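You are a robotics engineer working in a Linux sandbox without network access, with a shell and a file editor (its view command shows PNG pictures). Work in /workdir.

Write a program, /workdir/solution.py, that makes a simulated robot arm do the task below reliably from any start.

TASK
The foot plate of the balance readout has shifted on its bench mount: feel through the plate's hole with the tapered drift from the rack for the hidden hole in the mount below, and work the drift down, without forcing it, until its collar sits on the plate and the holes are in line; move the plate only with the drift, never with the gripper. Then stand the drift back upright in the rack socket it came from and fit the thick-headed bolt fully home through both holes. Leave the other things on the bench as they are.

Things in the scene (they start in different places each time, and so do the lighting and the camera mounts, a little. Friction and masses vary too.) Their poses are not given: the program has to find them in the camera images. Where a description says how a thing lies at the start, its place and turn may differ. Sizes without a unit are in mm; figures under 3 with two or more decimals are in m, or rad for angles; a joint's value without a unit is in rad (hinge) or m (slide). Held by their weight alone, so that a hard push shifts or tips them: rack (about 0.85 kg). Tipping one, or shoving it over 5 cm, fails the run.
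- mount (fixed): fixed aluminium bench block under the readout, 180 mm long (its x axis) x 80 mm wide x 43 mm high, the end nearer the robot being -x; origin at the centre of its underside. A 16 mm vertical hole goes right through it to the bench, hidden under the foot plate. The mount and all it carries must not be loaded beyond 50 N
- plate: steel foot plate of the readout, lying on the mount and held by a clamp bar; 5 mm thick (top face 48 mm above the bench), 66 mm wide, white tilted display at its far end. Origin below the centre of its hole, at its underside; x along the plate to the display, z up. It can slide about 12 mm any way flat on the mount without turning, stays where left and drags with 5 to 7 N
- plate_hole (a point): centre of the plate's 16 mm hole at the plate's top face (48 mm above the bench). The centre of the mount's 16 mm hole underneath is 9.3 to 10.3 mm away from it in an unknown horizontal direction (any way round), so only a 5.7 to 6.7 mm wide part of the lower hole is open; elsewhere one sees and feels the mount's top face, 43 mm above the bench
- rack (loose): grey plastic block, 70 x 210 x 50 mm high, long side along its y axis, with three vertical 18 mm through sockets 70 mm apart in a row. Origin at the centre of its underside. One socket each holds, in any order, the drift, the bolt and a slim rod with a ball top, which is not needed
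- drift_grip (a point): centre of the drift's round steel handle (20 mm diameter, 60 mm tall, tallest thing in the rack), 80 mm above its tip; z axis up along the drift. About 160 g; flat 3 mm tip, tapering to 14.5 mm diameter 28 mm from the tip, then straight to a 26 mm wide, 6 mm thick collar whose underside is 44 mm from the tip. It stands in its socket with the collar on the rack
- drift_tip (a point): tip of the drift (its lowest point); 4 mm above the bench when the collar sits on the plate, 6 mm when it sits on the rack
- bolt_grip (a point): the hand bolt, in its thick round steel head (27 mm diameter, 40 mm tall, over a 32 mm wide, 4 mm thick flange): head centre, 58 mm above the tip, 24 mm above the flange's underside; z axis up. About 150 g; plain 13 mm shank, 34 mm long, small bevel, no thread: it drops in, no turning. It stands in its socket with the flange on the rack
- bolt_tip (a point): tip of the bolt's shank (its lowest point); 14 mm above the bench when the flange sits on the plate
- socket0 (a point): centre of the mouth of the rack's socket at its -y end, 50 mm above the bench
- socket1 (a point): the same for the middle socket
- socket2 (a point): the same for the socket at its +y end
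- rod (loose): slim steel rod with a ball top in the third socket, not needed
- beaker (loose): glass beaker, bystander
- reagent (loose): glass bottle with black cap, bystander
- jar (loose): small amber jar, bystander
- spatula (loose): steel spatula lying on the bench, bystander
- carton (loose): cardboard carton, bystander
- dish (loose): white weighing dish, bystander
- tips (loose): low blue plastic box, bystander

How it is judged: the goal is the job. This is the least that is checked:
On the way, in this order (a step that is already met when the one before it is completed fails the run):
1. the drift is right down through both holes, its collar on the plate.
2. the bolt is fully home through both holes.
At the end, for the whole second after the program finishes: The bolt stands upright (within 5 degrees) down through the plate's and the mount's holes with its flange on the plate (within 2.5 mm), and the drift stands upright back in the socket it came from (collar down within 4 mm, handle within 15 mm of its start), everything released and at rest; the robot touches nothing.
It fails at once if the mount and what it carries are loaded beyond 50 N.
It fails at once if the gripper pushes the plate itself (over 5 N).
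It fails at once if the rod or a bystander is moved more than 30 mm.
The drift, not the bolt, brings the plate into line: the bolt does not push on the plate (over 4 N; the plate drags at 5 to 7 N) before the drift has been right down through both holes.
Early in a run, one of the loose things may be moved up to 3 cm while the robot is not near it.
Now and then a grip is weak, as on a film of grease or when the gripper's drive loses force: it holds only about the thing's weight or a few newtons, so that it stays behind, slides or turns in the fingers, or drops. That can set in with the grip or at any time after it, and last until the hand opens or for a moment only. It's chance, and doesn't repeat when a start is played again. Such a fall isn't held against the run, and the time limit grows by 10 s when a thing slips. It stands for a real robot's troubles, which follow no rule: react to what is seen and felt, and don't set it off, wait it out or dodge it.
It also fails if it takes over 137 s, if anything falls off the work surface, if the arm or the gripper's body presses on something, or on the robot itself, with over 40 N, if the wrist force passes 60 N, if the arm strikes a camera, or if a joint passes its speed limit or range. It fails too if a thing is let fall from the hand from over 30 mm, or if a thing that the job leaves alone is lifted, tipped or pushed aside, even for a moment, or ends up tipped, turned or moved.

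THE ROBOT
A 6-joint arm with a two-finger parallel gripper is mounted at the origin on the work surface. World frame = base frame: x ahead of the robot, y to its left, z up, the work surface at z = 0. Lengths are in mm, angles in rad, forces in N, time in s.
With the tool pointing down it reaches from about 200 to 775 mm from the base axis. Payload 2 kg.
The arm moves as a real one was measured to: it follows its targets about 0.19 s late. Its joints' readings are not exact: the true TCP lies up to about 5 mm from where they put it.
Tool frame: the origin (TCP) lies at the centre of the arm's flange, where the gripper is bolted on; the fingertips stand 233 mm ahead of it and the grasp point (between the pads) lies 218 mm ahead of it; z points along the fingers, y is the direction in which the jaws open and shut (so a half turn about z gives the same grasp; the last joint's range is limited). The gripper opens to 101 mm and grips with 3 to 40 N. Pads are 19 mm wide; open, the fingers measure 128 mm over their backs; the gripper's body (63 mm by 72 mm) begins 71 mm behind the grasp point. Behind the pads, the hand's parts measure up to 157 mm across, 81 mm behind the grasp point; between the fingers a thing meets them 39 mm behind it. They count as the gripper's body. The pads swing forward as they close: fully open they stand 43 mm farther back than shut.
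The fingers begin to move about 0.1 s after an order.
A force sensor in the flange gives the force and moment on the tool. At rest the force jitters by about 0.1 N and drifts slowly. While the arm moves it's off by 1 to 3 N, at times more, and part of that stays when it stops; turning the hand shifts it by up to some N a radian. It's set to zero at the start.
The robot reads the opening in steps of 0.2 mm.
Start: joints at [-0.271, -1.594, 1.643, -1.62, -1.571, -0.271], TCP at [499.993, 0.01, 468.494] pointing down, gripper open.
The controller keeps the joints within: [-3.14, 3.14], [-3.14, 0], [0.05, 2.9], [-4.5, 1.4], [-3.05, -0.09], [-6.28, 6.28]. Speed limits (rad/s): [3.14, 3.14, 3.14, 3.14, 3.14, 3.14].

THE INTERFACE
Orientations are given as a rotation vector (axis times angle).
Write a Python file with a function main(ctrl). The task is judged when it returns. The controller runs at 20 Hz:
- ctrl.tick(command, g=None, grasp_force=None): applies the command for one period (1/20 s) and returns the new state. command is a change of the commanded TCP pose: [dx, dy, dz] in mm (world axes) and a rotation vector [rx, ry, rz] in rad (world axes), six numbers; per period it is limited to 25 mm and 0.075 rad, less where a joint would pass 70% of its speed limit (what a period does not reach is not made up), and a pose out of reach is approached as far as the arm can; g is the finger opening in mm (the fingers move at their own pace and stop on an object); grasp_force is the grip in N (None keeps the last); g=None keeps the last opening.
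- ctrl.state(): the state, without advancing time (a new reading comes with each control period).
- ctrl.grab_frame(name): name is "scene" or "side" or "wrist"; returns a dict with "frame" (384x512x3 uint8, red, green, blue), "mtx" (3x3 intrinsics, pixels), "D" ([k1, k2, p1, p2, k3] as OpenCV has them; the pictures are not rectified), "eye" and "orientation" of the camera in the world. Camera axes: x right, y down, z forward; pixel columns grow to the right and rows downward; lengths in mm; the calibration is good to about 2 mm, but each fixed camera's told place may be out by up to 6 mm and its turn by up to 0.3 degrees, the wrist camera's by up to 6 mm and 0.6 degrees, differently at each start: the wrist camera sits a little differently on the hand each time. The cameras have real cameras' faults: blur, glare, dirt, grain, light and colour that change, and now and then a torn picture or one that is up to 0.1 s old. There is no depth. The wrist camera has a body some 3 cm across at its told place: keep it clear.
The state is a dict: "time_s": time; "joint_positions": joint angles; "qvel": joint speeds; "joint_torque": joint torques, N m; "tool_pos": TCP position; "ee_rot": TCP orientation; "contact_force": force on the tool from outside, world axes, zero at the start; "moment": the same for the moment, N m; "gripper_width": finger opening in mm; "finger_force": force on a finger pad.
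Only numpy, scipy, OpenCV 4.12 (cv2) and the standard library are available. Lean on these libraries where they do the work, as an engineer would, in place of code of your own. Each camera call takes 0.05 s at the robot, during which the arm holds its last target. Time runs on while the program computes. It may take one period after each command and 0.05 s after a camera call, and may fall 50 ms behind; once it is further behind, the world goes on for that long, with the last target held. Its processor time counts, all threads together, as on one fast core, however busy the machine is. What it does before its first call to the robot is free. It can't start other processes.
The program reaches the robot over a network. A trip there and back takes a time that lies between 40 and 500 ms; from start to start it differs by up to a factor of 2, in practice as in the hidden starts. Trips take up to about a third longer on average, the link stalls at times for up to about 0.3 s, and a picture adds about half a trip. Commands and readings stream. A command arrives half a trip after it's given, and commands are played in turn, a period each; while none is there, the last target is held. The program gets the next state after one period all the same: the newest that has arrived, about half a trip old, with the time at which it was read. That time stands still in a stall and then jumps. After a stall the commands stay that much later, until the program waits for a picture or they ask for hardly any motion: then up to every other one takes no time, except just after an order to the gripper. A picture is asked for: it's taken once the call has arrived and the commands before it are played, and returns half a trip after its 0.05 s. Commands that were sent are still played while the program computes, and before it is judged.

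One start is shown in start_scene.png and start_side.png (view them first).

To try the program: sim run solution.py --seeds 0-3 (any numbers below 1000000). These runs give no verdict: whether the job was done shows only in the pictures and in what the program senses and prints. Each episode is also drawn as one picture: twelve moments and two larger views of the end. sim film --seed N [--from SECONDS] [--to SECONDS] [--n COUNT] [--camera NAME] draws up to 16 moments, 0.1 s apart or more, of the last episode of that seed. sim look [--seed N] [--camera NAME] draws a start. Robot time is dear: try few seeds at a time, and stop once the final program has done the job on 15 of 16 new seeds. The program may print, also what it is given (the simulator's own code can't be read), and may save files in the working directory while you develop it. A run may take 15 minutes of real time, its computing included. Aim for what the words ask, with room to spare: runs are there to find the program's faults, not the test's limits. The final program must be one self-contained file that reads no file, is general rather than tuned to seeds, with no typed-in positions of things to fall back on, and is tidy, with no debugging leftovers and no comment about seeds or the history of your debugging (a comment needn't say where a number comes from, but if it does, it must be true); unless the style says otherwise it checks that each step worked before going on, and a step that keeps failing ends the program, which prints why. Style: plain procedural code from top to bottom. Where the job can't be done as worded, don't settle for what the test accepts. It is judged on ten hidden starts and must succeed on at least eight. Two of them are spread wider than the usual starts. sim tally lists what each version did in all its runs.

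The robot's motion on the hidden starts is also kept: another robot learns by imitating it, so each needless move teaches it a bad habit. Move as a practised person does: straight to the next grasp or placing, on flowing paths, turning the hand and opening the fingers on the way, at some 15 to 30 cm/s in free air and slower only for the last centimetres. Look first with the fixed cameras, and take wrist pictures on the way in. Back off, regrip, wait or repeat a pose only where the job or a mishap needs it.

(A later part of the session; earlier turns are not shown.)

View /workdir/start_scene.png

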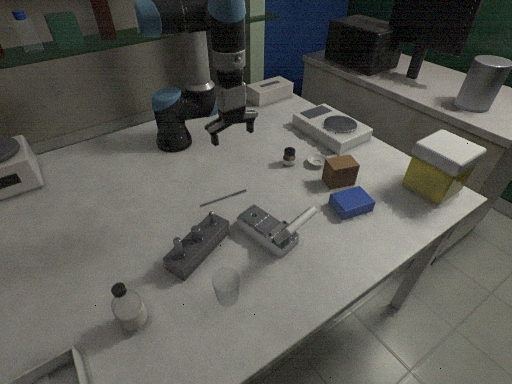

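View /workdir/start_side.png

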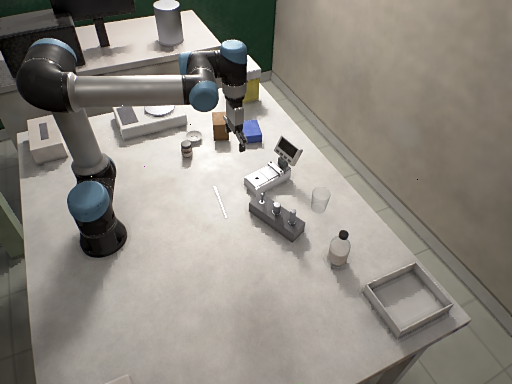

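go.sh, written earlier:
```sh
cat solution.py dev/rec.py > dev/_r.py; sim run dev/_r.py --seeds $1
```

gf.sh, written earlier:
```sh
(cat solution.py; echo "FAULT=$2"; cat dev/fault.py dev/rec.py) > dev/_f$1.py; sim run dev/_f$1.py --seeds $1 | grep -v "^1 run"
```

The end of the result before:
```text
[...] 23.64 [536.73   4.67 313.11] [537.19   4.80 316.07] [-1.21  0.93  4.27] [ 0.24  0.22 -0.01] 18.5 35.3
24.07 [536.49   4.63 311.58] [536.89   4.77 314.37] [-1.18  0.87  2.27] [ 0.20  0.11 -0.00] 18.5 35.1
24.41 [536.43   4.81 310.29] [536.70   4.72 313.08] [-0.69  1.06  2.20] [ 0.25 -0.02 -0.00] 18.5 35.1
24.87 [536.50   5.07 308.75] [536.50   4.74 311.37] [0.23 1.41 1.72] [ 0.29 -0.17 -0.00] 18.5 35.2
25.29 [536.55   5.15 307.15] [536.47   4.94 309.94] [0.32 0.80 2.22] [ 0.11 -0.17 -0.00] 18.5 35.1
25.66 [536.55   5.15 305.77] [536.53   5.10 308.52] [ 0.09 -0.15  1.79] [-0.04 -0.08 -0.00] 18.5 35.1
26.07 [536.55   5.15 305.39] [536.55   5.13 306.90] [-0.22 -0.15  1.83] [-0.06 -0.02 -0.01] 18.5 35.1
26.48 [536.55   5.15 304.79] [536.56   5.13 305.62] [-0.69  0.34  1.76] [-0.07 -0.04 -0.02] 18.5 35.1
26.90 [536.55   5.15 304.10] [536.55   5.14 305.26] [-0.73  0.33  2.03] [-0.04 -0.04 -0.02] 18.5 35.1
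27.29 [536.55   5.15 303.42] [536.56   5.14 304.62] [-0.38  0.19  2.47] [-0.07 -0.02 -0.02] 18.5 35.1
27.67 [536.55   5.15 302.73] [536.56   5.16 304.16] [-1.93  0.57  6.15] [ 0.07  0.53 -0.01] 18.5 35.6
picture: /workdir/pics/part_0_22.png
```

```bash
cd /workdir && cat -n solution.py | sed -n 1,480p
```

```bash
cd /workdir && cat -n solution.py | sed -n 480,1000p
```

```bash
cd /workdir && ls . dev; cat dev/gf.sh dev/go.sh; cat dev/show.py; sim tally | tail -30
```

```text
     1	"""Line up the readout's foot plate with the drift, put the drift back and fit the bolt.
     2	
     3	Units are mm, N, s and rad. The hand's "place" is that of its grasp point. It points straight down,
     4	and only takes a "lean" about the jaws' axis to right a tool that has turned in the fingers. A tool's
     5	"foot" is the centre of the underside of its collar or flange. The poses of the rack and of the plate
     6	are (x, y, z, yaw) of the centre of the rack's top face and of the mouth of the plate's hole.
     7	"""
     8	import itertools
     9	
    10	import cv2
    11	import numpy as np
    12	from scipy.optimize import least_squares
    13	from scipy.spatial.transform import Rotation
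    14	
    15	DT = 0.05
    16	UP = np.array([0.0, 0.0, 1.0])
    17	AHEAD = np.array([1.0, 0.0, 0.0])
    18	LEVEL = np.eye(3)
    19	HAND_DOWN = np.diag([1.0, -1.0, -1.0])  # the tool frame with no lean
    20	
    21	PLATE_TOP, MOUNT_TOP, RACK_TOP = 48.0, 43.0, 50.0
    22	DISPLAY_FROM = 120.0                    # along the plate from its hole
    23	DISPLAY_HALF_WIDTH, DISPLAY_TOP = 64.0, 170.0
    24	HOLE_SHIFT = 9.8                        # distance between the two holes at the start
    25	TAPER_RUN = 0.16                        # sideways travel of the wedging drift per mm of descent
    26	# Each tool above its foot as it shows in pictures: a stack of cylinders (radius, bottom, top).
    27	SHAPES = {"drift": [(12.7, 0, 6), (9.7, 6, 65.4)],
    28	          "bolt": [(16, 0, 4), (12.7, 4, 43.3)],
    29	          "rod": [(10.6, 0, 4), (4, 4, 38), (6.8, 44, 46)]}
    30	SHANK = {"drift": 44.0, "bolt": 34.0}   # tip below the foot
    31	GRIP = {"drift": 36.0, "bolt": 25.0}    # grasp point above the foot
    32	WIDTH = {"drift": 20.0, "bolt": 27.0}
    33	SEEN = {"drift": 0.42, "bolt": 0.34}    # edge score from which the tool counts as seen
    34	
    35	GRASP_POINT = 218.0                     # ahead of the TCP
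    36	FINGERTIP = 15.0                        # ahead of the grasp point
    37	GRIP_FORCE = 40.0
    38	SERVO_GIVE = 0.075                      # mm/N by which a blocked arm reads short of its command
    39	HAND_GIVE = 0.022                       # mm/N by which it reads past the point of touch
    40	SIDE_STIFFNESS = 3.0                    # N/mm sideways at the tip of a held tool
    41	MAX_PUSH = 18.0
    42	CRUISE = 165.0                          # mean speed in free air
    43	SEATING = (-16, 1.2, False)             # the last stage of lowering a tool: see lower()
    44	TRIES = 4
    45	
    46	# Edges of the open gripper's +y half in the tool frame: two ends, and which side is dark.
    47	GRIPPER = [(6.4, 55.8, 191.5, 5.3, 65.2, 192.6, -1), (4.6, 65.3, 192.6, 8.2, 62.7, 166.0, -1),
    48	           (8.6, 50.7, 189.5, -7.4, 50.7, 189.3, 1), (-10.1, 50.5, 190.8, -10.8, 50.5, 175.3, 1),
    49	           (8.5, 10.6, 143.6, 5.8, 41.9, 152.8, -1), (3.8, 66.2, 163.2, 5.5, 69.2, 151.8, -1),
    50	           (14.7, 25.7, 129.9, 13.2, 31.0, 118.9, -1), (12.9, 33.6, 108.9, 14.2, 33.9, 105.7, -1),
    51	           (21.3, 6.1, 94.2, 20.3, 30.3, 94.6, 1)]
    52	
    53	# The link and its lag, the commanded and the read pose, the wrist camera's mounting, the force
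    54	# sensor's zero, and the held tool's foot and tilt in the hand.
    55	robot = {}
    56	# The poses of rack and plate, the tools' sockets ("order"), the site where each tool last stood,
    57	# and the hole's place, which is "felt" once the drift has gone through both holes.
    58	bench = {}
    59	
    60	
    61	def rot(vector):
    62	    return Rotation.from_rotvec(vector).as_matrix()
    63	
    64	
    65	def heading(angle):
    66	    return np.array([np.cos(angle), np.sin(angle), 0.0])
    67	
    68	
    69	def pitch(angle):
    70	    return rot([0, angle, 0])
    71	
    72	
    73	def turn(angle):
    74	    return np.c_[heading(angle), heading(angle + np.pi / 2), UP]
    75	
    76	
    77	# ---------------------------------------------------------------- pictures and edges
    78	
    79	def make_view(shot):
    80	    """A picture as smoothed grey levels without hot pixels, with its camera."""
    81	    grey = cv2.cvtColor(shot["frame"], cv2.COLOR_RGB2GRAY)
    82	    ring = np.array([[1, 1, 1], [1, 0, 1], [1, 1, 1]], np.uint8)
    83	    speck = (grey > cv2.dilate(grey, ring) + 25.0) | (grey < cv2.erode(grey, ring) - 25.0)
    84	    grey = np.where(speck, cv2.medianBlur(grey, 3), grey).astype(np.float32)
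    85	    grey = cv2.GaussianBlur(grey / max(float(np.median(grey[:200])), 1.0), (0, 0), 0.6)
    86	    return {"img": grey, "K": shot["mtx"], "D": shot["D"], "eye": np.array(shot["eye"]),
    87	            "R": rot(shot["orientation"]), "wrist": False}
    88	
    89	
    90	def project(view, points):
    91	    c = (points - view["eye"]) @ view["R"]
    92	    xy = c[..., :2] / c[..., 2:]
    93	    if np.any(view["D"]):
    94	        k1, k2, p1, p2, k3 = view["D"]
    95	        x, y = xy[..., 0], xy[..., 1]
    96	        r2 = np.minimum(x * x + y * y, 1.2)
    97	        k = 1 + r2 * (k1 + r2 * (k2 + r2 * k3))
    98	        xy = np.stack([x * k + 2 * p1 * x * y + p2 * (r2 + 2 * x * x),
    99	                       y * k + 2 * p2 * x * y + p1 * (r2 + 2 * y * y)], -1)
   100	    return xy * np.diag(view["K"])[:2] + view["K"][:2, 2]
   101	
   102	
   103	def sample(image, uv, method=cv2.INTER_CUBIC):
   104	    return cv2.remap(image, uv.astype(np.float32), None, method, borderMode=cv2.BORDER_REPLICATE)
   105	
   106	
   107	def in_picture(uv):
   108	    return (uv[..., 0] > 3) & (uv[..., 0] < 508) & (uv[..., 1] > 3) & (uv[..., 1] < 380)
   109	
   110	
   111	def line(a, b, step=4.0, sign=0):
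   112	    """Samples of an edge: rows of point, tangent and sign (+1: dark on its left, 0: either side)."""
   113	    a, b = np.array(a, float), np.array(b, float)
   114	    length = np.linalg.norm(b - a)
   115	    n = max(2, int(length / step + 1e-6))
   116	    points = a + np.outer((np.arange(n) + 0.5) / n, b - a)
   117	    return np.c_[points, np.tile((b - a) / length, (n, 1)), np.full(n, sign)]
   118	
   119	
   120	def circle(height, radius, n):
   121	    t = 2 * np.pi * (np.arange(n) + 0.5) / n
   122	    c, s, zero = np.cos(t), np.sin(t), np.zeros(n)
   123	    return np.c_[radius * c, radius * s, zero + height, -s, c, zero, zero]
   124	
   125	
   126	def moved(edges, rotation, shift):
   127	    return np.c_[edges[:, :3] @ rotation.T + shift, edges[:, 3:6] @ rotation.T, edges[:, 6]]
   128	
   129	
   130	def place(edges, pose):
   131	    return moved(edges, turn(pose[3]), pose[:3])
   132	
   133	
   134	def project_edges(view, edges):
   135	    uv = project(view, edges[..., :3])
   136	    tangent = project(view, edges[..., :3] + edges[..., 3:6]) - uv
   137	    tangent /= np.linalg.norm(tangent, axis=-1, keepdims=True) + 1e-9
   138	    return uv, tangent, tangent[..., ::-1] * [-1, 1]
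   139	
   140	
   141	def scan(view, stack, blur):
   142	    """How well each set of edges in a stack lies on the picture, from 0 to 1."""
   143	    image = cv2.GaussianBlur(view["img"], (0, 0), blur)
   144	    slope = np.dstack([cv2.Sobel(image, -1, 1, 0), cv2.Sobel(image, -1, 0, 1)]) / (8 * (image[..., None] + 0.15))
   145	    uv, tangent, normal = project_edges(view, stack)
   146	    slope = sample(slope, uv, cv2.INTER_LINEAR)
   147	    across, along = (slope * normal).sum(-1), np.abs((slope * tangent).sum(-1))
   148	    across = np.where(stack[..., 6] == 0, np.abs(across), across * stack[..., 6])
   149	    across = np.maximum(across - along, 0) * in_picture(uv)
   150	    return (across / (across + 0.04)).mean(-1)
   151	
   152	
   153	def shifted(edges, shifts):
   154	    return edges[None] + np.c_[shifts, np.zeros((len(shifts), 4))][:, None]
   155	
   156	
   157	def grid(*axes):
   158	    return np.array(list(itertools.product(*axes)), float)
   159	
   160	
   161	def match_edges(view, edges, reach):
   162	    """For each edge sample, the picture's edge within `reach` pixels: place, normal, weight, distance."""
   163	    uv, tangent, normal = project_edges(view, edges)
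   164	    steps = np.arange(-reach - 1.0, reach + 1.01, 0.5)
   165	    across = uv[:, None] + steps[None, :, None] * normal[:, None]
   166	    level = sum(sample(view["img"], across + k * tangent[:, None]) for k in (-1, 0, 1)) / 3
   167	    slope = (level[:, 2:] - level[:, :-2]) / (level.mean(1, keepdims=True) + 0.15)
   168	    slope = np.where(edges[:, 6:] == 0, np.abs(slope), np.maximum(slope * edges[:, 6:], 0))
   169	    slope *= in_picture(uv)[:, None]
   170	    before, mid, after, steps = slope[:, :-2], slope[:, 1:-1], slope[:, 2:], steps[2:-2]
   171	    merit = ((mid >= before) & (mid > after)) * mid / (mid + 0.08) * np.exp(-(steps / reach) ** 2)
   172	    best = np.arange(len(uv)), merit.argmax(1)
   173	    a, b, c = before[best], mid[best], after[best]
   174	    distance = steps[best[1]] + 0.25 * np.clip((a - c) / np.minimum(a - 2 * b + c, -1e-9), -1, 1)
   175	    return uv + distance[:, None] * normal, normal, b / (b + 0.04) * (merit[best] > 0), distance
   176	
   177	
   178	def edge_score(view, edges):
   179	    seen = in_picture(project(view, edges[:, :3]))
   180	    _, _, weight, distance = match_edges(view, edges, 1.5)
   181	    return float((weight * np.exp(-0.5 * (distance / 0.8) ** 2)).sum() / max(seen.sum(), 0.5 * len(edges)))
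   182	
   183	
   184	def fit(model, guess, spread, reaches=(2.5, 1.5, 1.5)):
   185	    """The parameters, about `spread` from the guess, for which model(x) = (view, edges) fits best."""
   186	    x = np.zeros(len(guess))
   187	    for reach in reaches:
   188	        found, normal, weight, _ = match_edges(*model(guess + x * spread), reach)
   189	
   190	        def misfit(y):
   191	            view, edges = model(guess + y * spread)
   192	            r = ((project(view, edges[:, :3]) - found) * normal).sum(1) / (0.3 * reach)
   193	            return np.r_[0.6 * reach * weight * np.sign(r) * np.sqrt(np.log1p(r * r)), y]
   194	
   195	        x = least_squares(misfit, x, ftol=1e-4, max_nfev=8).x
   196	    return guess + x * spread
   197	
   198	
   199	def hidden(points, eye, posts):
   200	    """Which points lie behind one of the upright cylinders (x, y, radius, bottom, top)."""
   201	    out = np.zeros(len(points), bool)
   202	    ray = eye - points
   203	    for x, y, radius, bottom, top in posts:
   204	        low = np.maximum((bottom - points[:, 2]) / ray[:, 2], 0)
   205	        high = (top - points[:, 2]) / ray[:, 2]
   206	        d = np.array([x, y]) - points[:, :2]
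   207	        t = np.clip((d * ray[:, :2]).sum(1) / ((ray[:, :2] ** 2).sum(1) + 1e-9), low, np.maximum(low, high))
   208	        out |= (high > 0) & (np.linalg.norm(d - t[:, None] * ray[:, :2], axis=1) < radius)
   209	    return out
   210	
   211	
   212	def clear_of_hand(view, edges):
   213	    """The edges that the hand does not cover in a wrist picture."""
   214	    if not view["wrist"]:
   215	        return edges
   216	    fingertips = view["hand"] + view["axes"] @ [10, 0, -FINGERTIP]
   217	    u, v = (project(view, edges[:, :3]) - project(view, fingertips)).T
   218	    return edges[(v < -4) | (np.abs(u) > 45 + 0.55 * v)]
   219	
   220	
   221	# ---------------------------------------------------------------- models of the things
   222	
   223	def socket(rack, k):
   224	    return rack[:3] + turn(rack[3]) @ [0, 70.0 * (k - 1), 0]
   225	
   226	
   227	def rack_edges(rack, eye):
   228	    """The rack's edges that the eye sees, in the rack's frame."""
   229	    eye = turn(rack[3]).T @ (eye - rack[:3])
   230	    top = np.array([[1, -1, 0], [1, 1, 0], [-1, 1, 0], [-1, -1, 0]]) * [35.3, 105.3, 0]
   231	    edges = []
   232	    for a, b in zip(top, np.roll(top, -1, 0)):
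   233	        facing = np.cross(b - a, UP) @ (eye - a) / np.linalg.norm(b - a)
   234	        if facing > 20:
   235	            edges += [line(a, b), line(a - RACK_TOP * UP, b - RACK_TOP * UP, 10, 1)]
   236	        else:
   237	            edges.append(line(a, b, 3 if facing < 0 else 10, 1))
   238	    edges = np.vstack(edges)
   239	    return edges[~hidden(edges[:, :3], eye, [(0, y, 15, 0, 66) for y in (-70, 0, 70)])]
   240	
   241	
   242	def tool_edges(name, eye, shank=False):
   243	    """The outline of an upright tool about its foot, for an eye at that place from the foot."""
   244	    facing = np.arctan2(eye[1], eye[0])
   245	    edges = []
   246	    for radius, bottom, top in SHAPES[name]:
   247	        edges.append(circle(top, radius, int(2.5 * radius) + 4))
   248	        if top - bottom > 10 and np.hypot(*eye[:2]) > 2 * radius:
   249	            half = np.arccos(radius / np.hypot(*eye[:2]))
   250	            for side in (radius * heading(facing - half), radius * heading(facing + half)):
   251	                edges.append(line(side + bottom * UP, side + top * UP))
   252	    if shank:
   253	        edges.append(circle(0, SHAPES[name][0][0], 32))
   254	        if name == "drift":
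   255	            for side in (heading(facing - 1.3), heading(facing + 1.3)):
   256	                edges.append(line(7.25 * side - 16 * UP, 1.5 * side - 44 * UP, 3))
   257	        else:
   258	            edges.append(circle(-33, 6.5, 24))
   259	    edges = np.vstack(edges)
   260	    posts = [(0, 0, radius - 0.3, bottom, top) for radius, bottom, top in SHAPES[name]]
   261	    return edges[~hidden(edges[:, :3], eye, posts + [(0, 0, 6.2, -33, 0)] * (name == "bolt"))]
   262	
   263	
   264	def standing(view, name, foot):
   265	    return moved(tool_edges(name, view["eye"] - foot), LEVEL, foot)
   266	
   267	
   268	def plate_edges(view, plate, tool):
   269	    """The plate's edges in its own frame, with its open hole or with the named tool standing in it."""
   270	    edges = [line((-33.3, -30, 0), (-33.3, 30, 0), 2.5), line((-30, -33, 0), (70, -33, 0), 3),
   271	             line((-30, 33, 0), (70, 33, 0), 3)]
   272	    if tool is None:
   273	        return np.vstack(edges + [circle(0, 9.0, 40)])
   274	    eye = (view["eye"] - plate[:3]) @ turn(plate[3])
   275	    edges = np.vstack(edges + [line((33.3, -30, 0), (33.3, 30, 0), 2.5)])
   276	    return np.vstack([edges[~hidden(edges[:, :3], eye, [(0, 0, 15, 0, 66)])], tool_edges(tool, eye)])
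   277	
   278	
   279	# ---------------------------------------------------------------- finding the things
   280	
   281	def calibrate_wrist(view, state):
   282	    """Find how the wrist camera really sits on the hand from the outline of the open gripper."""
   283	    tool = rot(state["ee_rot"])
   284	    eye, axes = tool.T @ (view["eye"] - state["tool_pos"]), tool.T @ view["R"]
   285	    half = np.vstack([line(g[:3], g[3:6], np.linalg.norm(np.subtract(g[:3], g[3:6])) / 9.5, g[6]) for g in GRIPPER])
   286	    edges = np.vstack([half, half * [1, -1, 1, 1, -1, 1, -1]])
   287	    offsets = grid(np.arange(-7.5, 8, 1.25), np.arange(-7.5, 8, 1.25), np.arange(-6, 7, 2))
   288	    start = offsets[scan(dict(view, eye=eye, R=axes), shifted(edges, -offsets), 1.0).argmax()]
   289	
   290	    def model(x):
   291	        return dict(view, eye=eye + x[:3], R=rot(x[3:]) @ axes), edges
   292	
   293	    x = fit(model, np.r_[start, 0, 0, 0], np.array([3, 3, 3, 0.005, 0.005, 0.005]), (3, 2, 1.5, 1.5))
   294	    return {"eye": eye, "axes": axes, "error": x, "score": edge_score(*model(x))}
   295	
   296	
   297	def corrected(view, camera):
   298	    """A wrist view with the camera where it really is, and the hand's pose at that moment."""
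   299	    tool = view["R"] @ camera["axes"].T
   300	    return dict(view, wrist=True, eye=view["eye"] + tool @ camera["error"][:3],
   301	                R=tool @ rot(camera["error"][3:]) @ camera["axes"],
   302	                hand=view["eye"] + tool @ (GRASP_POINT * UP - camera["eye"]), axes=tool @ HAND_DOWN)
   303	
   304	
   305	def top_view(view, xs, ys, z):
   306	    """The picture's log brightness on a level plane, and where the camera sees that plane."""
   307	    gx, gy = np.meshgrid(xs, ys)
   308	    uv = project(view, np.dstack([gx, gy, np.full(gx.shape, z)]))
   309	    return np.log(np.maximum(sample(view["img"], uv), 0) + 0.1), in_picture(uv)
   310	
   311	
   312	def stencil(points, yaw, cell):
   313	    kernel = np.zeros((69, 69), np.float32)
   314	    i = np.round((points @ turn(yaw).T)[:, :2] / cell).astype(int) + 34
   315	    np.add.at(kernel, (i[:, 1], i[:, 0]), 1.0 / len(points))
   316	    return kernel
   317	
   318	
   319	def peaks(scores, xs, ys, z, yaws, count):
   320	    best, which = scores.max(0), scores.argmax(0)
   321	    rows, cols = np.nonzero(best == cv2.dilate(best, np.ones((9, 9), np.uint8)))
   322	    order = np.argsort(-best[rows, cols])[:count]
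   323	    return [np.array([xs[c], ys[r], z, yaws[which[r, c]]]) for r, c in zip(rows[order], cols[order])]
   324	
   325	
   326	def rack_candidates(views):
   327	    """Places in reach where all cameras see a dark patch of the rack's size."""
   328	    cell = 4.0
   329	    xs, ys = np.arange(150, 850, cell), np.arange(-700, 700, cell)
   330	    dark = np.ones((len(ys), len(xs)), np.float32)
   331	    for view in views:
   332	        image, seen = top_view(view, xs, ys, RACK_TOP - 5)
   333	        small = cv2.resize(np.where(seen, image, np.float32(0.1)), None, fx=0.25, fy=0.25, interpolation=cv2.INTER_AREA)
   334	        bench = cv2.morphologyEx(cv2.medianBlur(small, 5), cv2.MORPH_CLOSE, np.ones((11, 11), np.uint8))
   335	        depth = np.clip((cv2.resize(bench, image.shape[::-1]) - image) / 0.45, 0, 1)
   336	        dark = np.minimum(dark, np.where(seen, depth, np.float32(view["wrist"])))
   337	    points = grid(np.arange(-51, 52, 2), np.arange(-121, 122, 2), [0])
   338	    out = np.maximum(np.abs(points[:, 0]) - 35, np.abs(points[:, 1]) - 105)
   339	    yaws = np.radians(np.arange(-88, 90, 4))
   340	    scores = [cv2.filter2D(dark, -1, stencil(points[out < 0], a, cell) - stencil(points[out > 4], a, cell)) for a in yaws]
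   341	    return peaks(np.array(scores), xs, ys, RACK_TOP, yaws, 5)
   342	
   343	
   344	def plate_guess(views, rack):
   345	    """The place away from the rack where the cameras see a hole in a plain strip of the plate's width."""
   346	    cell = 2.5
   347	    xs, ys = np.arange(250, 800, cell), np.arange(-500, 500, cell)
   348	    radius = np.hypot(*np.mgrid[-12:13, -12:13]) * cell
   349	    core, ring = radius < 10, (radius > 15) & (radius < 28)
   350	    field = hole = 0
   351	    for view in views:
   352	        image, seen = top_view(view, xs, ys, PLATE_TOP)
   353	        slope = (cv2.Sobel(image, -1, 1, 0) + 1j * cv2.Sobel(image, -1, 0, 1)) / 8
   354	        size = np.abs(slope) + 1e-6
   355	        busy = size / (size + 0.04) * seen * (2 if view["wrist"] else 1)
   356	        field = field + busy * (slope / size) ** 2  # edge strength, turned by twice the angle of the normal
   357	        hole = hole + cv2.filter2D(busy, -1, core / core.sum() - ring / ring.sum())
   358	    from_rack = (np.dstack(np.meshgrid(xs, ys)) - rack[:2]) @ turn(rack[3])[:2, :2]
   359	    hole[(np.abs(from_rack) < [55, 125]).all(-1)] = -10
   360	    sides = np.vstack([line((-30, y, 0), (75, y, 0), 1) for y in (-36, -33, 33, 36)])[:, :3]
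   361	    ends = np.vstack([line((x, -30, 0), (x, 30, 0), 1) for x in (-36, -33.5, -33.5, 33.5)])[:, :3]
   362	    yaws = np.radians(np.arange(-80, 81, 4))
   363	    scores = [cv2.filter2D(np.real(field * np.exp(-2j * a)).astype(np.float32), -1,
   364	                           stencil(ends, a, cell) - stencil(sides, a, cell)) + 2 * hole for a in yaws]
   365	    return peaks(np.array(scores), xs, ys, PLATE_TOP, yaws, 1)[0]
   366	
   367	
   368	def best_pose(view, edges, pose, span, step, turns, blur):
   369	    """The best of a grid of poses about `pose`."""
   370	    axis = np.arange(-span, span + 0.1, step)
   371	    shifts = grid(axis, axis, [0])
   372	    scores = np.array([scan(view, shifted(place(edges, pose + [0, 0, 0, a]), shifts), blur) for a in turns])
   373	    k, i = np.unravel_index(scores.argmax(), scores.shape)
   374	    return pose + np.r_[shifts[i], turns[k]]
   375	
   376	
   377	def locate_rack(view, rack, tools, span, step, turns):
   378	    """The pose near `rack` of the rack with these tools {name: socket} in it, and how well it fits."""
   379	    def outline(pose):
   380	        parts = [place(rack_edges(pose, view["eye"]), pose)]
   381	        parts += [standing(view, name, socket(pose, k)) for name, k in tools.items()]
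   382	        back = turn(pose[3]).T
   383	        return moved(clear_of_hand(view, np.vstack(parts)), back, -back @ pose[:3])
   384	
   385	    rack = best_pose(view, outline(rack)[::2], rack, span, step, turns, 1.0)
   386	    edges = outline(rack)
   387	    rack = fit(lambda x: (view, place(edges, x)), rack, np.array([5, 5, 1.0, 0.05]))
   388	    return rack, edge_score(view, place(edges, rack))
   389	
   390	
   391	def track_rack(view, rack, tools):
   392	    """The rack's pose in a close picture, whether it has stayed at `rack` or been moved, and how well it fits."""
   393	    shoved, _ = locate_rack(view, rack, tools, 39, 3, np.arange(-0.2, 0.21, 0.05))
   394	    shoved[2] = rack[2]
   395	    fits = [locate_rack(view, guess, tools, 7, 1, [-0.02, 0, 0.02]) for guess in (rack, shoved)]
   396	    return max(fits, key=lambda found: found[1])
   397	
   398	
   399	def tool_evidence(view, rack):
   400	    """How well each tool (rows) fits each socket (columns)."""
   401	    return np.array([[edge_score(view, standing(view, name, socket(rack, k))) for k in range(3)] for name in SHAPES])
   402	
   403	
   404	def best_order(evidence):
   405	    """The socket of each tool, the evidence for that order, and its lead over the next best."""
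   406	    ranked = sorted((-evidence[range(3), order].sum(), order) for order in itertools.permutations(range(3)))
   407	    return dict(zip(SHAPES, ranked[0][1])), -ranked[0][0], ranked[1][0] - ranked[0][0]
   408	
   409	
   410	def survey_rack(views):
   411	    """The rack's pose and the evidence for the order of its tools, or None."""
   412	    best = None
   413	    for guess in rack_candidates(views):
   414	        poses, scores = zip(*[locate_rack(view, guess, {}, 10, 2.5, [-0.04, 0, 0.04]) for view in views])
   415	        evidence = sum(tool_evidence(view, pose) for view, pose in zip(views, poses))
   416	        merit = (sum(scores) + best_order(evidence)[1] / 3) / 6
   417	        if best is None or merit > best[0]:
   418	            best = merit, np.average(poses, 0, np.array(scores) ** 2 + 1e-6), evidence
   419	        if merit > 0.5:
   420	            break
   421	    return best[1:] if best[0] > 0.35 else None
   422	
   423	
   424	def locate_plate(view, plate, span, tool=None):
   425	    """The plate's pose near `plate`, and how well it fits."""
   426	    edges = plate_edges(view, plate, tool)
   427	    plate = best_pose(view, edges, plate, span, 1.0, [-0.04, 0, 0.04], 0.5)
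   428	    plate = fit(lambda x: (view, place(edges, x)), plate, np.array([3, 3, 0.3, 0.05]), (1.5, 1.5))
   429	    return plate, edge_score(view, place(edges, plate))
   430	
   431	
   432	def opening_direction(view, plate):
   433	    """Towards where the lower hole seems to show in the plate's hole: a dark patch with a curved rim."""
   434	    ray = view["eye"] - plate[:3]
   435	    depth = PLATE_TOP - MOUNT_TOP
   436	
   437	    def showing(points):
   438	        at_mouth = points + ray * (depth - 1) / ray[2]
   439	        return (np.hypot(*points.T[:2]) < 7.5) & (np.hypot(*at_mouth.T[:2]) < 7.5)
   440	
   441	    floor = grid(np.arange(-8, 8.1, 0.5), np.arange(-8, 8.1, 0.5), [-depth])
   442	    floor = floor[showing(floor)]
   443	    level = np.log(np.maximum(sample(view["img"], project(view, floor + plate[:3])[None])[0], 0) + 0.1)
   444	    angles = np.radians(np.arange(0, 360, 5))
   445	    dark, rim = [], []
   446	    for angle in angles:
   447	        centre = HOLE_SHIFT * heading(angle)
   448	        dark.append(level.mean() - level[np.hypot(*(floor - centre).T[:2]) < 7.5].mean())
   449	        arc = moved(circle(-depth - 0.5, 8.3, 80), LEVEL, centre)
   450	        arc[:, 6] = 1
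   451	        rim.append(scan(view, moved(arc[showing(arc[:, :3])], LEVEL, plate[:3])[None], 0.3)[0])
   452	    return angles[np.argmax(np.array(dark) / max(max(dark), 0.1) + rim)]
   453	
   454	
   455	def slip_in_hand(view, name, tilts):
   456	    """How far the held tool has slid down and tilted since its hold was last known."""
   457	    foot, held = robot["foot"], pitch(robot["tilt"])
   458	    eye = (view["eye"] - view["hand"] - view["axes"] @ foot) @ view["axes"] @ held
   459	    edges = moved(tool_edges(name, eye, shank=True), held, foot)
   460	
   461	    def model(x):
   462	        slide, tilt, sideways = x
   463	        pivot = view["axes"] @ pitch(tilt)
   464	        return view, moved(edges, pivot, view["hand"] + pivot @ held @ [sideways, 0, -slide])
   465	
   466	    spread = np.array([1.5, 0.01, 0.5])
   467	    still = fit(model, np.zeros(3), spread, (1.5,))
   468	    grips = np.arange(SHAPES[name][0][2] + FINGERTIP - 1, SHAPES[name][-1][2] + 10, 1.5)
   469	    poses = grid(grips + foot @ held @ UP, tilts, [0])
   470	    slipped = fit(model, poses[scan(view, np.array([model(x)[1] for x in poses]), 0.5).argmax()], spread, (1.5,))
   471	    clearly = edge_score(*model(slipped)) > max(edge_score(*model(still)) + 0.08, 0.36)
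   472	    print("   in hand", name, still, slipped, np.array([edge_score(*model(x)) for x in (still, slipped)]))  #DEV
   473	    slide, tilt, _ = slipped if clearly else still
   474	    return slide * (abs(slide) > 2.5), tilt * (abs(tilt) > 0.04)
   475	
   476	
   477	# ---------------------------------------------------------------- moving and feeling
   478	
   479	def step(place=None, lean=None, opening=None):
   480	    """One control period towards a pose of the hand."""
```

```text
   480	    """One control period towards a pose of the hand."""
   481	    place = robot["place"] if place is None else np.array(place, float)
   482	    lean = robot["lean"] if lean is None else lean
   483	    move = place - robot["place"] + GRASP_POINT * (pitch(lean) - pitch(robot["lean"])) @ UP
   484	    force = None if opening is None else GRIP_FORCE
   485	    state = robot["ctrl"].tick(np.r_[move, 0, lean - robot["lean"], 0], opening, force)
   486	    read = state["tool_pos"] + GRASP_POINT * rot(state["ee_rot"]) @ UP
   487	    robot.update(place=place, lean=lean, state=state, read=read)
   488	
   489	
   490	def pause(seconds):
   491	    for _ in range(round(seconds / DT)):
   492	        step()
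   493	
   494	
   495	def holding(name):
   496	    """Whether the fingers are closed on the tool."""
   497	    return abs(robot["state"]["gripper_width"] - WIDTH[name]) < 4.5 and robot["closed"]
   498	
   499	
   500	def firm():
   501	    return robot["state"]["finger_force"] > 0.6 * GRIP_FORCE
   502	
   503	
   504	def hand_for(foot):
   505	    """The hand's place when it holds the tool upright with its foot there."""
   506	    return foot - pitch(-robot["tilt"]) @ robot["foot"]
   507	
   508	
   509	def leg(target, speed, blend=0.0, lean=None):
   510	    """A stretch of a glide at a mean speed; the next one sets off `blend` mm before this one ends."""
   511	    return target, speed, blend, lean
   512	
   513	
   514	def glide(legs, opening=None, load=None):
   515	    """Flow through the legs. If the tool `load` is lost on the way, brake and return False."""
   516	    u = np.linspace(0, 1, 201)
   517	    ease = u ** 3 * (10 - 15 * u + 6 * u * u)
   518	    start = here = np.r_[robot["place"], robot["lean"]]
   519	    begin, plan = 0.0, []
   520	    for target, speed, blend, lean in legs:
   521	        move = np.r_[target, here[3] if lean is None else lean] - here
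   522	        length = np.linalg.norm(move[:3])
   523	        duration = max(length / speed, 0.35 + 0.04 * np.sqrt(length), abs(move[3]) / 0.4)
   524	        plan.append((move, begin, duration))
   525	        begin += duration * (1 if abs(move[3]) > 0.1 else np.interp(1 - blend / (length + 1e-6), ease, u))
   526	        here = here + move
   527	    end = max(begin + duration for _, begin, duration in plan)
   528	    t, rate, path, lags = 0.0, 1.0, [], []
   529	    while t < end and rate > 0:
   530	        t += rate * DT
   531	        pose = start + sum(move * np.interp((t - begin) / duration, u, ease) for move, begin, duration in plan)
   532	        step(pose[:3], pose[3], None if path else opening)
   533	        path.append(pose[:3])
   534	        if np.linalg.norm(robot["read"] - start[:3]) > 15:
   535	            lags.append(len(path) - 1 - np.linalg.norm(path - robot["read"], axis=1).argmin())
   536	        if load and not holding(load):
   537	            rate -= 0.125
   538	    if len(lags) > 10:
   539	        robot["lag"] = np.clip(DT * np.median(lags), 0.3, 1.0)
   540	    return not load or holding(load)
   541	
   542	
   543	def clear_height(a, b):
   544	    """The height that clears the tools, and the readout's display if it is near the way from a to b."""
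   545	    x, y, _ = ((np.linspace(a, b, 50) - bench["plate"][:3]) @ turn(bench["plate"][3])).T
   546	    near_display = np.any((x > DISPLAY_FROM - 45) & (np.abs(y) < DISPLAY_HALF_WIDTH + 45))
   547	    return (DISPLAY_TOP if near_display else RACK_TOP + SHAPES["drift"][-1][2]) + 14
   548	
   549	
   550	def travel(end, below, lean=0.0, opening=None, load=None):
   551	    """Go to `end` over everything on the bench, with something reaching `below` the grasp point."""
   552	    here = robot["place"]
   553	    height = clear_height(here, end) + below
   554	    legs = [leg([*end[:2], max(height, end[2])], CRUISE, 45, lean)]
   555	    if here[2] < height - 3:
   556	        legs.insert(0, leg([*here[:2], max(height, end[2])], 130, 45 if load else 12))
   557	    if end[2] < height:
   558	        legs.append(leg(end, 120))
   559	    return glide(legs, opening, load)
   560	
   561	
   562	def wrist_view():
   563	    """A wrist picture, taken once the arm has caught up with its command."""
   564	    for _ in range(TRIES):
   565	        pause(0.35)
   566	        view = corrected(make_view(robot["ctrl"].grab_frame("wrist")), robot["camera"])
   567	        step()
   568	        if np.linalg.norm(view["hand"] - robot["place"]) < 1.6:
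   569	            return view
   570	    raise RuntimeError("the arm does not reach its target")
   571	
   572	
   573	def zero_force():
   574	    robot["zero"] = robot["state"]["contact_force"][2], np.array(robot["state"]["moment"])
   575	
   576	
   577	def feel():
   578	    """The upward force on the held tool, and the sideways force on it as the moment tells it."""
   579	    state = robot["state"]
   580	    moment = (state["moment"] - robot["zero"][1]) * (abs(robot["lean"]) < 0.1)
   581	    lever = (state["tool_pos"][2] - PLATE_TOP) / 1000
   582	    return state["contact_force"][2] - robot["zero"][0], np.array([-moment[1], moment[0], 0]) / lever
   583	
   584	
   585	def lower(name, face, stages, angle):
   586	    """Lower the held tool, yielding sideways, until it stops on something or the stages end.
   587	
   588	    A stage is (height of the foot over `face` at which it ends, lead, wedging). The readings come
   589	    late, so the command runs at most `lead` mm ahead of them: that bounds the force of a dead stop.
   590	    A stop shows as a steep rise of the force; while wedging, only as a force over MAX_PUSH.
   591	    Given the `angle` towards the lower hole, the hand follows the wedging taper that way.
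   592	    """
   593	    seat = hand_for(face * UP)[2]
   594	    bottom = max(seat + stages[-1][0], face + FINGERTIP + 3)
   595	    speed, pressed, history = 0.0, 0, [(np.inf, max(feel()[0], 0.0))]
   596	    for _ in range(round(25 / DT)):
   597	        push, side = feel()
   598	        read, place = robot["read"], robot["place"]
   599	        commanded, reached = (next((s for s in stages if p[2] - seat > s[0]), stages[-1]) for p in (place, read))
   600	        lead, wedging = min(commanded[1], reached[1]), reached[2]
   601	        ahead = read[2] - place[2] - SERVO_GIVE * max(push, 0)
   602	        rise = push - np.median([force for z, force in history if z > read[2] + 0.6][-3:])
   603	        history.append((read[2], push))
   604	        pressed = pressed + 1 if push > MAX_PUSH or (rise > 4 and not wedging) else 0
   605	        if pressed >= 4 or read[2] < bottom + 0.5 or not holding(name):
   606	            return
   607	        speed += 0.5 * (lead / robot["lag"] - speed)
   608	        move = -UP * max(min(speed * DT, lead - ahead, place[2] - bottom), 0) * (not pressed)
   609	        if commanded[2] and angle is not None:
   610	            move = move - move[2] * TAPER_RUN * heading(angle)
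   611	        size = np.linalg.norm(side)
   612	        if size > 0.8 and 2 < read[2] - seat < SHANK[name]:
   613	            short = (read - place) @ side / size + (size - 0.5) / SIDE_STIFFNESS
   614	            move = move + side / size * np.clip(0.3 * short, 0, 0.3)
   615	        step(place + move)
   616	
   617	
   618	def press(force):
   619	    """After a stop, set the height at which the tool presses with about `force`; returns the height of touch."""
   620	    touch = robot["read"][2] + HAND_GIVE * feel()[0]
   621	    target = [*robot["place"][:2], touch - (SERVO_GIVE + HAND_GIVE) * force]
   622	    for place in np.linspace(robot["place"], target, 4)[1:]:
   623	        step(place)
   624	    return touch
   625	
   626	
   627	def slide_along(path):
   628	    """Slide the lightly pressed tip along a path (rows of x, y); the index at which it sinks, or None."""
   629	    pause(robot["lag"])
   630	    pressed = feel()[0]
   631	    length = np.r_[0, np.cumsum(np.linalg.norm(np.diff(path, axis=0), axis=1))]
   632	    marks = np.arange(0, length[-1] + 6 * robot["lag"], 6 * DT)
   633	    sunk = []
   634	    for i in np.interp(marks, length, np.arange(len(path))).astype(int):
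   635	        step([*path[i], robot["place"][2]])
   636	        push, side = feel()
   637	        if push < min(0.35 * pressed, 2.5) or np.linalg.norm(side) > 5.5:
   638	            sunk.append(np.linalg.norm(path[:i + 1] - robot["read"][:2], axis=1).argmin())
   639	            if len(sunk) >= 3:
   640	                return sunk[0]
   641	        else:
   642	            sunk = []
   643	    return None
   644	
   645	
   646	# ---------------------------------------------------------------- looking on the way in
   647	
   648	def spot(name, site):
   649	    """Where the tool's foot is when it stands in the "rack" or in the "plate"."""
   650	    return socket(bench["rack"], bench["order"][name]) if site == "rack" else bench["hole"]
   651	
   652	
   653	def stands(view, name, site):
   654	    """Whether the picture shows the tool standing upright at the site."""
   655	    edges = clear_of_hand(view, standing(view, name, spot(name, site)))
   656	    shifts = grid(range(-3, 4), range(-3, 4), [0])
   657	    shift = shifts[scan(view, shifted(edges, shifts), 0.5).argmax()]
   658	    shift = fit(lambda x: (view, moved(edges, LEVEL, x)), shift, np.array([1, 1, 0.05]), (1.5, 1.5))
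   659	    print("   standing", name, shift, round(edge_score(view, moved(edges, LEVEL, shift)), 2))  #DEV
   660	    return edge_score(view, moved(edges, LEVEL, shift)) > SEEN[name]
   661	
   662	
   663	def look_at_rack(missing=None):
   664	    """A wrist picture of the rack, which may have been moved; its pose is brought up to date."""
   665	    tools = {name: k for name, k in bench["order"].items() if name != missing}
   666	    for _ in range(TRIES):
   667	        view = wrist_view()
   668	        rack, score = track_rack(view, bench["rack"], tools)
   669	        print("rack", rack, round(score, 2), rack - bench["rack"], robot["state"]["time_s"])  #DEV
   670	        if score > 0.38:
   671	            bench["rack"] = rack
   672	            if not bench["felt"]:
   673	                bench["hole"][2] = rack[2] + PLATE_TOP - RACK_TOP
   674	            return view
   675	    raise RuntimeError("the rack does not show in the wrist picture")
   676	
   677	
   678	def look_at_plate(tool=None):
   679	    """A wrist picture of the plate's hole, open or with a tool in it; the plate's pose is brought up to date."""
   680	    for _ in range(TRIES):
   681	        view = wrist_view()
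   682	        plate, score = locate_plate(view, np.r_[bench["hole"], bench["plate"][3]], 18, tool)
   683	        print("plate", plate, round(score, 2), plate[:3] - bench["hole"], robot["state"]["time_s"])  #DEV
   684	        if score > 0.3:
   685	            bench["plate"] = plate
   686	            if not bench["felt"] or np.linalg.norm(plate[:2] - bench["hole"][:2]) > 3:
   687	                bench["hole"] = plate[:3].copy()
   688	            return view
   689	    raise RuntimeError("the plate does not show in the wrist picture")
   690	
   691	
   692	def look_for(name, site):
   693	    """Hover with open fingers just short of the tool's site; the picture, and whether the tool stands there."""
   694	    travel(spot(name, site) + (81 + FINGERTIP) * UP - 20 * AHEAD, FINGERTIP, opening=open_for(name))
   695	    for _ in range(2):
   696	        view = look_at_rack() if site == "rack" else look_at_plate(name)
   697	        if stands(view, name, site):
   698	            return view, True
   699	    return view, False
   700	
   701	
   702	def check_hold(view, name, tilts):
   703	    """Bring the tool's place in the fingers up to date from a picture."""
   704	    slide, tilt = slip_in_hand(view, name, tilts)
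   705	    robot["foot"] = pitch(tilt) @ (robot["foot"] - slide * pitch(robot["tilt"]) @ UP)
   706	    robot["tilt"] += tilt
   707	    if slide or tilt:
   708	        robot["slipped"] = True
   709	        print(f"The {name} has slid {slide:.0f} mm and turned {np.degrees(tilt):.0f} degrees in the fingers.")
   710	
   711	
   712	# ---------------------------------------------------------------- handling the tools
   713	
   714	def open_for(name):
   715	    robot["closed"] = False
   716	    return WIDTH[name] + 22
   717	
   718	
   719	def close_on(name):
   720	    """Close the fingers; whether they hold the tool firmly."""
   721	    step(opening=WIDTH[name] - 12)
   722	    robot["closed"] = True
   723	    steady = 0
   724	    for _ in range(round((robot["lag"] + 1.2) / DT)):
   725	        step()
   726	        steady = steady + 1 if firm() else 0
   727	        if steady >= 2:
   728	            return holding(name)
   729	    return False
   730	
   731	
   732	def release(name):
   733	    step(opening=open_for(name))
   734	    for _ in range(round(3 / DT)):
   735	        step()
   736	        if robot["state"]["gripper_width"] > WIDTH[name] + 4:
   737	            return
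   738	    raise RuntimeError("the fingers do not open")
   739	
   740	
   741	def grasp(name, site):
   742	    """From the hover, come down round the standing tool and grip it; whether the grip is firm."""
   743	    place = spot(name, site) + GRIP[name] * UP
   744	    glide([leg([*place[:2], robot["place"][2] - 8], 120, 12), leg(place, 100)])
   745	    pause(0.1)
   746	    robot.update(foot=-GRIP[name] * UP, tilt=0.0, slipped=False)
   747	    for _ in range(2):
   748	        if close_on(name):
   749	            return True
   750	        print(f"The grip on the {name} is not firm.")
   751	        release(name)
   752	    return False
   753	
   754	
   755	def feel_round_hole(centre, angle, touch):
   756	    """The drift's tip is on the mount: slide it round inside the plate's hole, and leave it over the opening."""
   757	    angles = angle + np.radians(np.arange(0, 440, 2))
   758	    path = hand_for(centre)[:2] + 4.5 * np.c_[np.cos(angles), np.sin(angles)]
   759	    i = slide_along(path)
   760	    print("   felt", i)  #DEV
   761	    i = min(i + 17, len(path) - 1) if i else 0  # the opening's middle is some 35 degrees past its edge
   762	    glide([leg([*path[i], touch + 0.4], 20)])
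   763	    return angles[i]
   764	
   765	
   766	def feel_for_mouth(touch):
   767	    """The tip is on the rim of a hole: slide it in a widening spiral, and leave it over the hole."""
   768	    angles = np.linspace(0, 6 * np.pi, 300)
   769	    path = robot["place"][:2] + (0.24 * angles * [np.cos(angles), np.sin(angles)]).T
   770	    i = slide_along(path)
   771	    print("   spiral", i)  #DEV
   772	    glide([leg([*path[i or 0], touch + 0.4], 20)])
   773	
   774	
   775	def push_home(name, site, stages, angle=None):
   776	    """Lower the held tool until its collar sits, feeling for the hole if it stops short; False if it is lost."""
   777	    foot = spot(name, site)
   778	    for _ in range(TRIES + 1):
   779	        lower(name, foot[2], stages, angle)
   780	        if not holding(name):
   781	            return False
   782	        height = robot["read"][2] + HAND_GIVE * feel()[0] - hand_for(foot)[2]
   783	        print("   stop at", round(height, 2), round(feel()[0], 1), robot["state"]["time_s"])  #DEV
   784	        if abs(height) < 2.2 and feel()[0] > 3:
   785	            print(f"The {name} sits in the {site}, {height:+.1f} mm from the expected height.")
   786	            press(0.5)
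   787	            return True
   788	        touch = press(6)
   789	        check_hold(wrist_view(), name, [0])
   790	        height = touch - hand_for(foot)[2]
   791	        if height < 3.5:
   792	            robot["slipped"] = True
   793	            press(0.5)
   794	            return True
   795	        print(f"The {name} has stopped {height:.0f} mm short.")
   796	        if height < SHANK[name] - 9:
   797	            glide([leg([*robot["place"][:2], touch + 2], 20)])
   798	        elif angle is None:
   799	            feel_for_mouth(touch)
   800	        else:
   801	            angle = feel_round_hole(foot, angle, touch)
   802	        pause(robot["lag"])
   803	    raise RuntimeError(f"the {name} does not go down into the {site}")
   804	
   805	
   806	def insert(name, site, view):
   807	    """From the hover, put the held tool down into its hole; False if it is lost."""
   808	    foot, tip, angle = spot(name, site), SHANK[name], None
   809	    if name == "bolt":
   810	        entry = foot + (tip + 1.5) * UP
   811	        stages = [(tip - 7.5, 2.2, False), (1.5, 7, False), SEATING]
   812	    elif site == "plate":
   813	        angle = opening_direction(view, bench["plate"])
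   814	        print("dir", np.degrees(angle), robot["lag"])  #DEV
   815	        entry = foot + 4.5 * heading(angle) + (tip + 1.5) * UP
   816	        stages = [(tip - 8.5, 2.2, False), (8, 2.8, True), (1.5, 2.8, False), SEATING]
   817	    else:
   818	        entry = foot + (tip - 12 if robot["slipped"] else 2.5) * UP
   819	        stages = [(3, 2.8, False), SEATING]
   820	    over = np.r_[entry[:2], foot[2] + tip + 14]
   821	    if not glide([leg(hand_for(over), 120, 22, -robot["tilt"]), leg(hand_for(entry), 70)], load=name):
   822	        return False
   823	    bench["site"][name] = site
   824	    return push_home(name, site, stages, angle)
   825	
   826	
   827	def deliver(name, site):
   828	    """Carry the held tool to a site and put it in; False if it is lost on the way."""
   829	    above, short = (42, 45) if site == "plate" else (70, 25)
   830	    end = hand_for(spot(name, site) + (above + SHANK[name]) * UP - short * AHEAD)
   831	    if not travel(end, hand_for(SHANK[name] * UP)[2], -robot["tilt"], load=name):
   832	        return False
   833	    view = look_at_plate() if site == "plate" else look_at_rack(missing=name)
   834	    if not holding(name):
   835	        return False
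   836	    zero_force()
   837	    check_hold(view, name, np.radians(np.arange(-24, 25, 2)))
   838	    return insert(name, site, view)
   839	
   840	
   841	def bring(name, goal, also_standing=None):
   842	    """Take the tool from where it is and seat it at the goal, taking it again if it is lost."""
   843	    lost = False
   844	    for _ in range(TRIES + 1):
   845	        if not holding(name):
   846	            site = bench["site"][name]
   847	            view, seen = look_for(name, site)
   848	            if lost and not seen:
   849	                raise RuntimeError(f"the {name} has fallen and no longer stands in the {site}")
   850	            if lost and site == goal:
   851	                return
   852	            if also_standing and not stands(view, also_standing, "rack"):
   853	                if not look_for(also_standing, "rack")[1]:
   854	                    raise RuntimeError(f"the {also_standing} does not stand in its socket")
   855	                also_standing = None
   856	                continue
   857	            if not grasp(name, site):
   858	                continue
   859	        if deliver(name, goal):
   860	            return
   861	        print(f"The {name} has slipped out of the fingers.")
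   862	        lost = True
   863	    raise RuntimeError(f"the {name} could not be brought to the {goal}")
   864	
   865	
   866	def confirm_drift():
   867	    """Note where the seated drift says the holes are; after a slip, grip it afresh and press it home instead."""
   868	    if holding("drift") and firm() and not robot["slipped"]:
   869	        foot = robot["place"] - hand_for(np.zeros(3))
   870	        print(f"The drift has come to stand {np.hypot(*(foot - bench['hole'])[:2]):.1f} mm from where the plate's hole was.")
   871	        bench.update(hole=foot, felt=True)
   872	        return
   873	    for _ in range(TRIES):
   874	        release("drift")
   875	        if not look_for("drift", "plate")[1]:
   876	            raise RuntimeError("the drift does not stand in the plate")
   877	        zero_force()
   878	        if grasp("drift", "plate") and push_home("drift", "plate", [(-3, 1.0, True)]) and firm() and not robot["slipped"]:
   879	            return
   880	    raise RuntimeError("the drift cannot be confirmed to sit on the plate")
   881	
   882	
   883	# ---------------------------------------------------------------- the job
   884	
   885	def survey():
   886	    """From the start pose, find the rack, the order of its tools and the plate."""
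   887	    for _ in range(TRIES):
   888	        views = [make_view(robot["ctrl"].grab_frame(name)) for name in ("scene", "side", "wrist")]
   889	        robot["camera"] = calibrate_wrist(views[2], robot["state"])
   890	        views[2] = corrected(views[2], robot["camera"])
   891	        found = survey_rack(views)
   892	        if found is None or robot["camera"]["score"] < 0.5:
   893	            continue
   894	        rack, evidence = found
   895	        order, _, lead = best_order(evidence)
   896	        guess = plate_guess(views, rack)
   897	        for view in views[::-1]:
   898	            plate, score = locate_plate(view, guess, 7)
   899	            if score > 0.4:
   900	                break
   901	        print("survey", rack, order, round(lead, 2), plate, round(score, 2), round(robot["camera"]["score"], 2))  #DEV
   902	        if lead > 0.3 and score > 0.4:
   903	            bench.update(rack=rack, order=order, plate=plate, hole=plate[:3].copy(), felt=False,
   904	                         site={"drift": "rack", "bolt": "rack"})
   905	            return
   906	    raise RuntimeError("the rack, its tools or the plate cannot be made out")
   907	
   908	
   909	def do_job():
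   910	    survey()
   911	    bring("drift", "plate")
   912	    confirm_drift()
   913	    bring("drift", "rack")
   914	    release("drift")
   915	    bring("bolt", "plate", also_standing="drift")
   916	    print("bolt", robot["place"] + robot["foot"] - bench["hole"])  #DEV
   917	    release("bolt")
   918	    glide([leg([*robot["place"][:2], bench["hole"][2] + 65 + FINGERTIP], 120)])
   919	    if not any(stands(wrist_view(), "bolt", "plate") for _ in range(2)):
   920	        raise RuntimeError("the bolt is not seen standing in the plate")
   921	
   922	
   923	def main(ctrl):
   924	    np.set_printoptions(precision=2, suppress=True, linewidth=200)  #DEV
   925	    state = ctrl.state()
   926	    place = state["tool_pos"] - GRASP_POINT * UP
   927	    robot.update(ctrl=ctrl, state=state, place=place, read=place, lean=0.0, lag=0.7, closed=False)
   928	    try:
   929	        do_job()
   930	        print("Done: the bolt is home and the drift is back in its socket.")
   931	    except RuntimeError as reason:
   932	        print(f"Stopped: {reason}.")
```

```text
.:
data
dev
m.png
m2.png
o1
o2
o3
pics
solution.py
start_scene.png
start_side.png

dev:
_f15.py
_f16.py
_f17.py
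_f18.py
_f19.py
_f20.py
_f21.py
_f22.py
_f23.py
_f24.py
_f25.py
_r.py
cal.py
cal2.py
cal3.py
exp1.py
fault.py
geo.py
geo2.py
gf.sh
go.sh
lib.py
ortho.py
probe0.py
probe1.py
probe2.py
rec.py
show.py
t1.py
t2.py
t3.py
t4.py
t5.py
t6.py
t7.py
t8.py
t9.py
v1.py
v2.py
v3_with_pickup.py
vis.py
(cat solution.py; echo "FAULT=$2"; cat dev/fault.py dev/rec.py) > dev/_f$1.py; sim run dev/_f$1.py --seeds $1 | grep -v "^1 run"
cat solution.py dev/rec.py > dev/_r.py; sim run dev/_r.py --seeds $1
import sys;sys.path.insert(0,'dev')
from lib import *
np.set_printoptions(precision=2,suppress=True,linewidth=200,floatmode='fixed')
L=pickle.load(open('data/run_%s.pkl'%sys.argv[1],'rb')); a,b,k=map(float,sys.argv[2:5])
for i,(c,g,s) in enumerate(L['t']):
    if a<=s['time_s']<=b and i%int(k)==0: print('%.2f'%s['time_s'],c,s['tool_pos'],s['contact_force'],s['moment'],'%.1f %.1f'%(s['gripper_width'],s['finger_force']))
versions 1-11: 43 runs
version 12, dev/_f20.py: 1 runs, on seeds 20; peak wrist force 5 N, highest fall 70 mm, largest shift of a thing to be left alone 314 mm
version 13, dev/_f18.py: 1 runs, on seeds 18; peak wrist force 14 N, highest fall 0 mm, largest shift of a thing to be left alone 0 mm
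version 14, dev/_f20.py: 1 runs, on seeds 20; peak wrist force 5 N, highest fall 70 mm, largest shift of a thing to be left alone 314 mm
version 15, dev/_f19.py: 1 runs, on seeds 19; peak wrist force 5 N, highest fall 92 mm, largest shift of a thing to be left alone 359 mm
version 16, dev/_f19.py: 1 runs, on seeds 19; peak wrist force 4 N, highest fall 92 mm, largest shift of a thing to be left alone 344 mm
version 17, dev/_f20.py: 1 runs, on seeds 20; peak wrist force 8 N, highest fall 61 mm, largest shift of a thing to be left alone 314 mm
version 18, dev/_f21.py: 1 runs, on seeds 21; peak wrist force 25 N, highest fall 0 mm, largest shift of a thing to be left alone 3 mm
version 19, dev/_f23.py: 1 runs, on seeds 23; peak wrist force 22 N, highest fall 0 mm, largest shift of a thing to be left alone 1 mm
version 20, dev/_f22.py: 1 runs, on seeds 22; peak wrist force 24 N, highest fall 0 mm, largest shift of a thing to be left alone 1 mm
version 21, dev/_f25.py: 1 runs, on seeds 25; peak wrist force 20 N, highest fall 0 mm, largest shift of a thing to be left alone 1 mm
version 22, dev/_f24.py: 1 runs, on seeds 24; peak wrist force 20 N, highest fall 0 mm, largest shift of a thing to be left alone 211 mm
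version 23, dev/_f22.py: 1 runs, on seeds 22; peak wrist force 25 N, highest fall 0 mm, largest shift of a thing to be left alone 1 mm
The program as it stands hasn't run.
```

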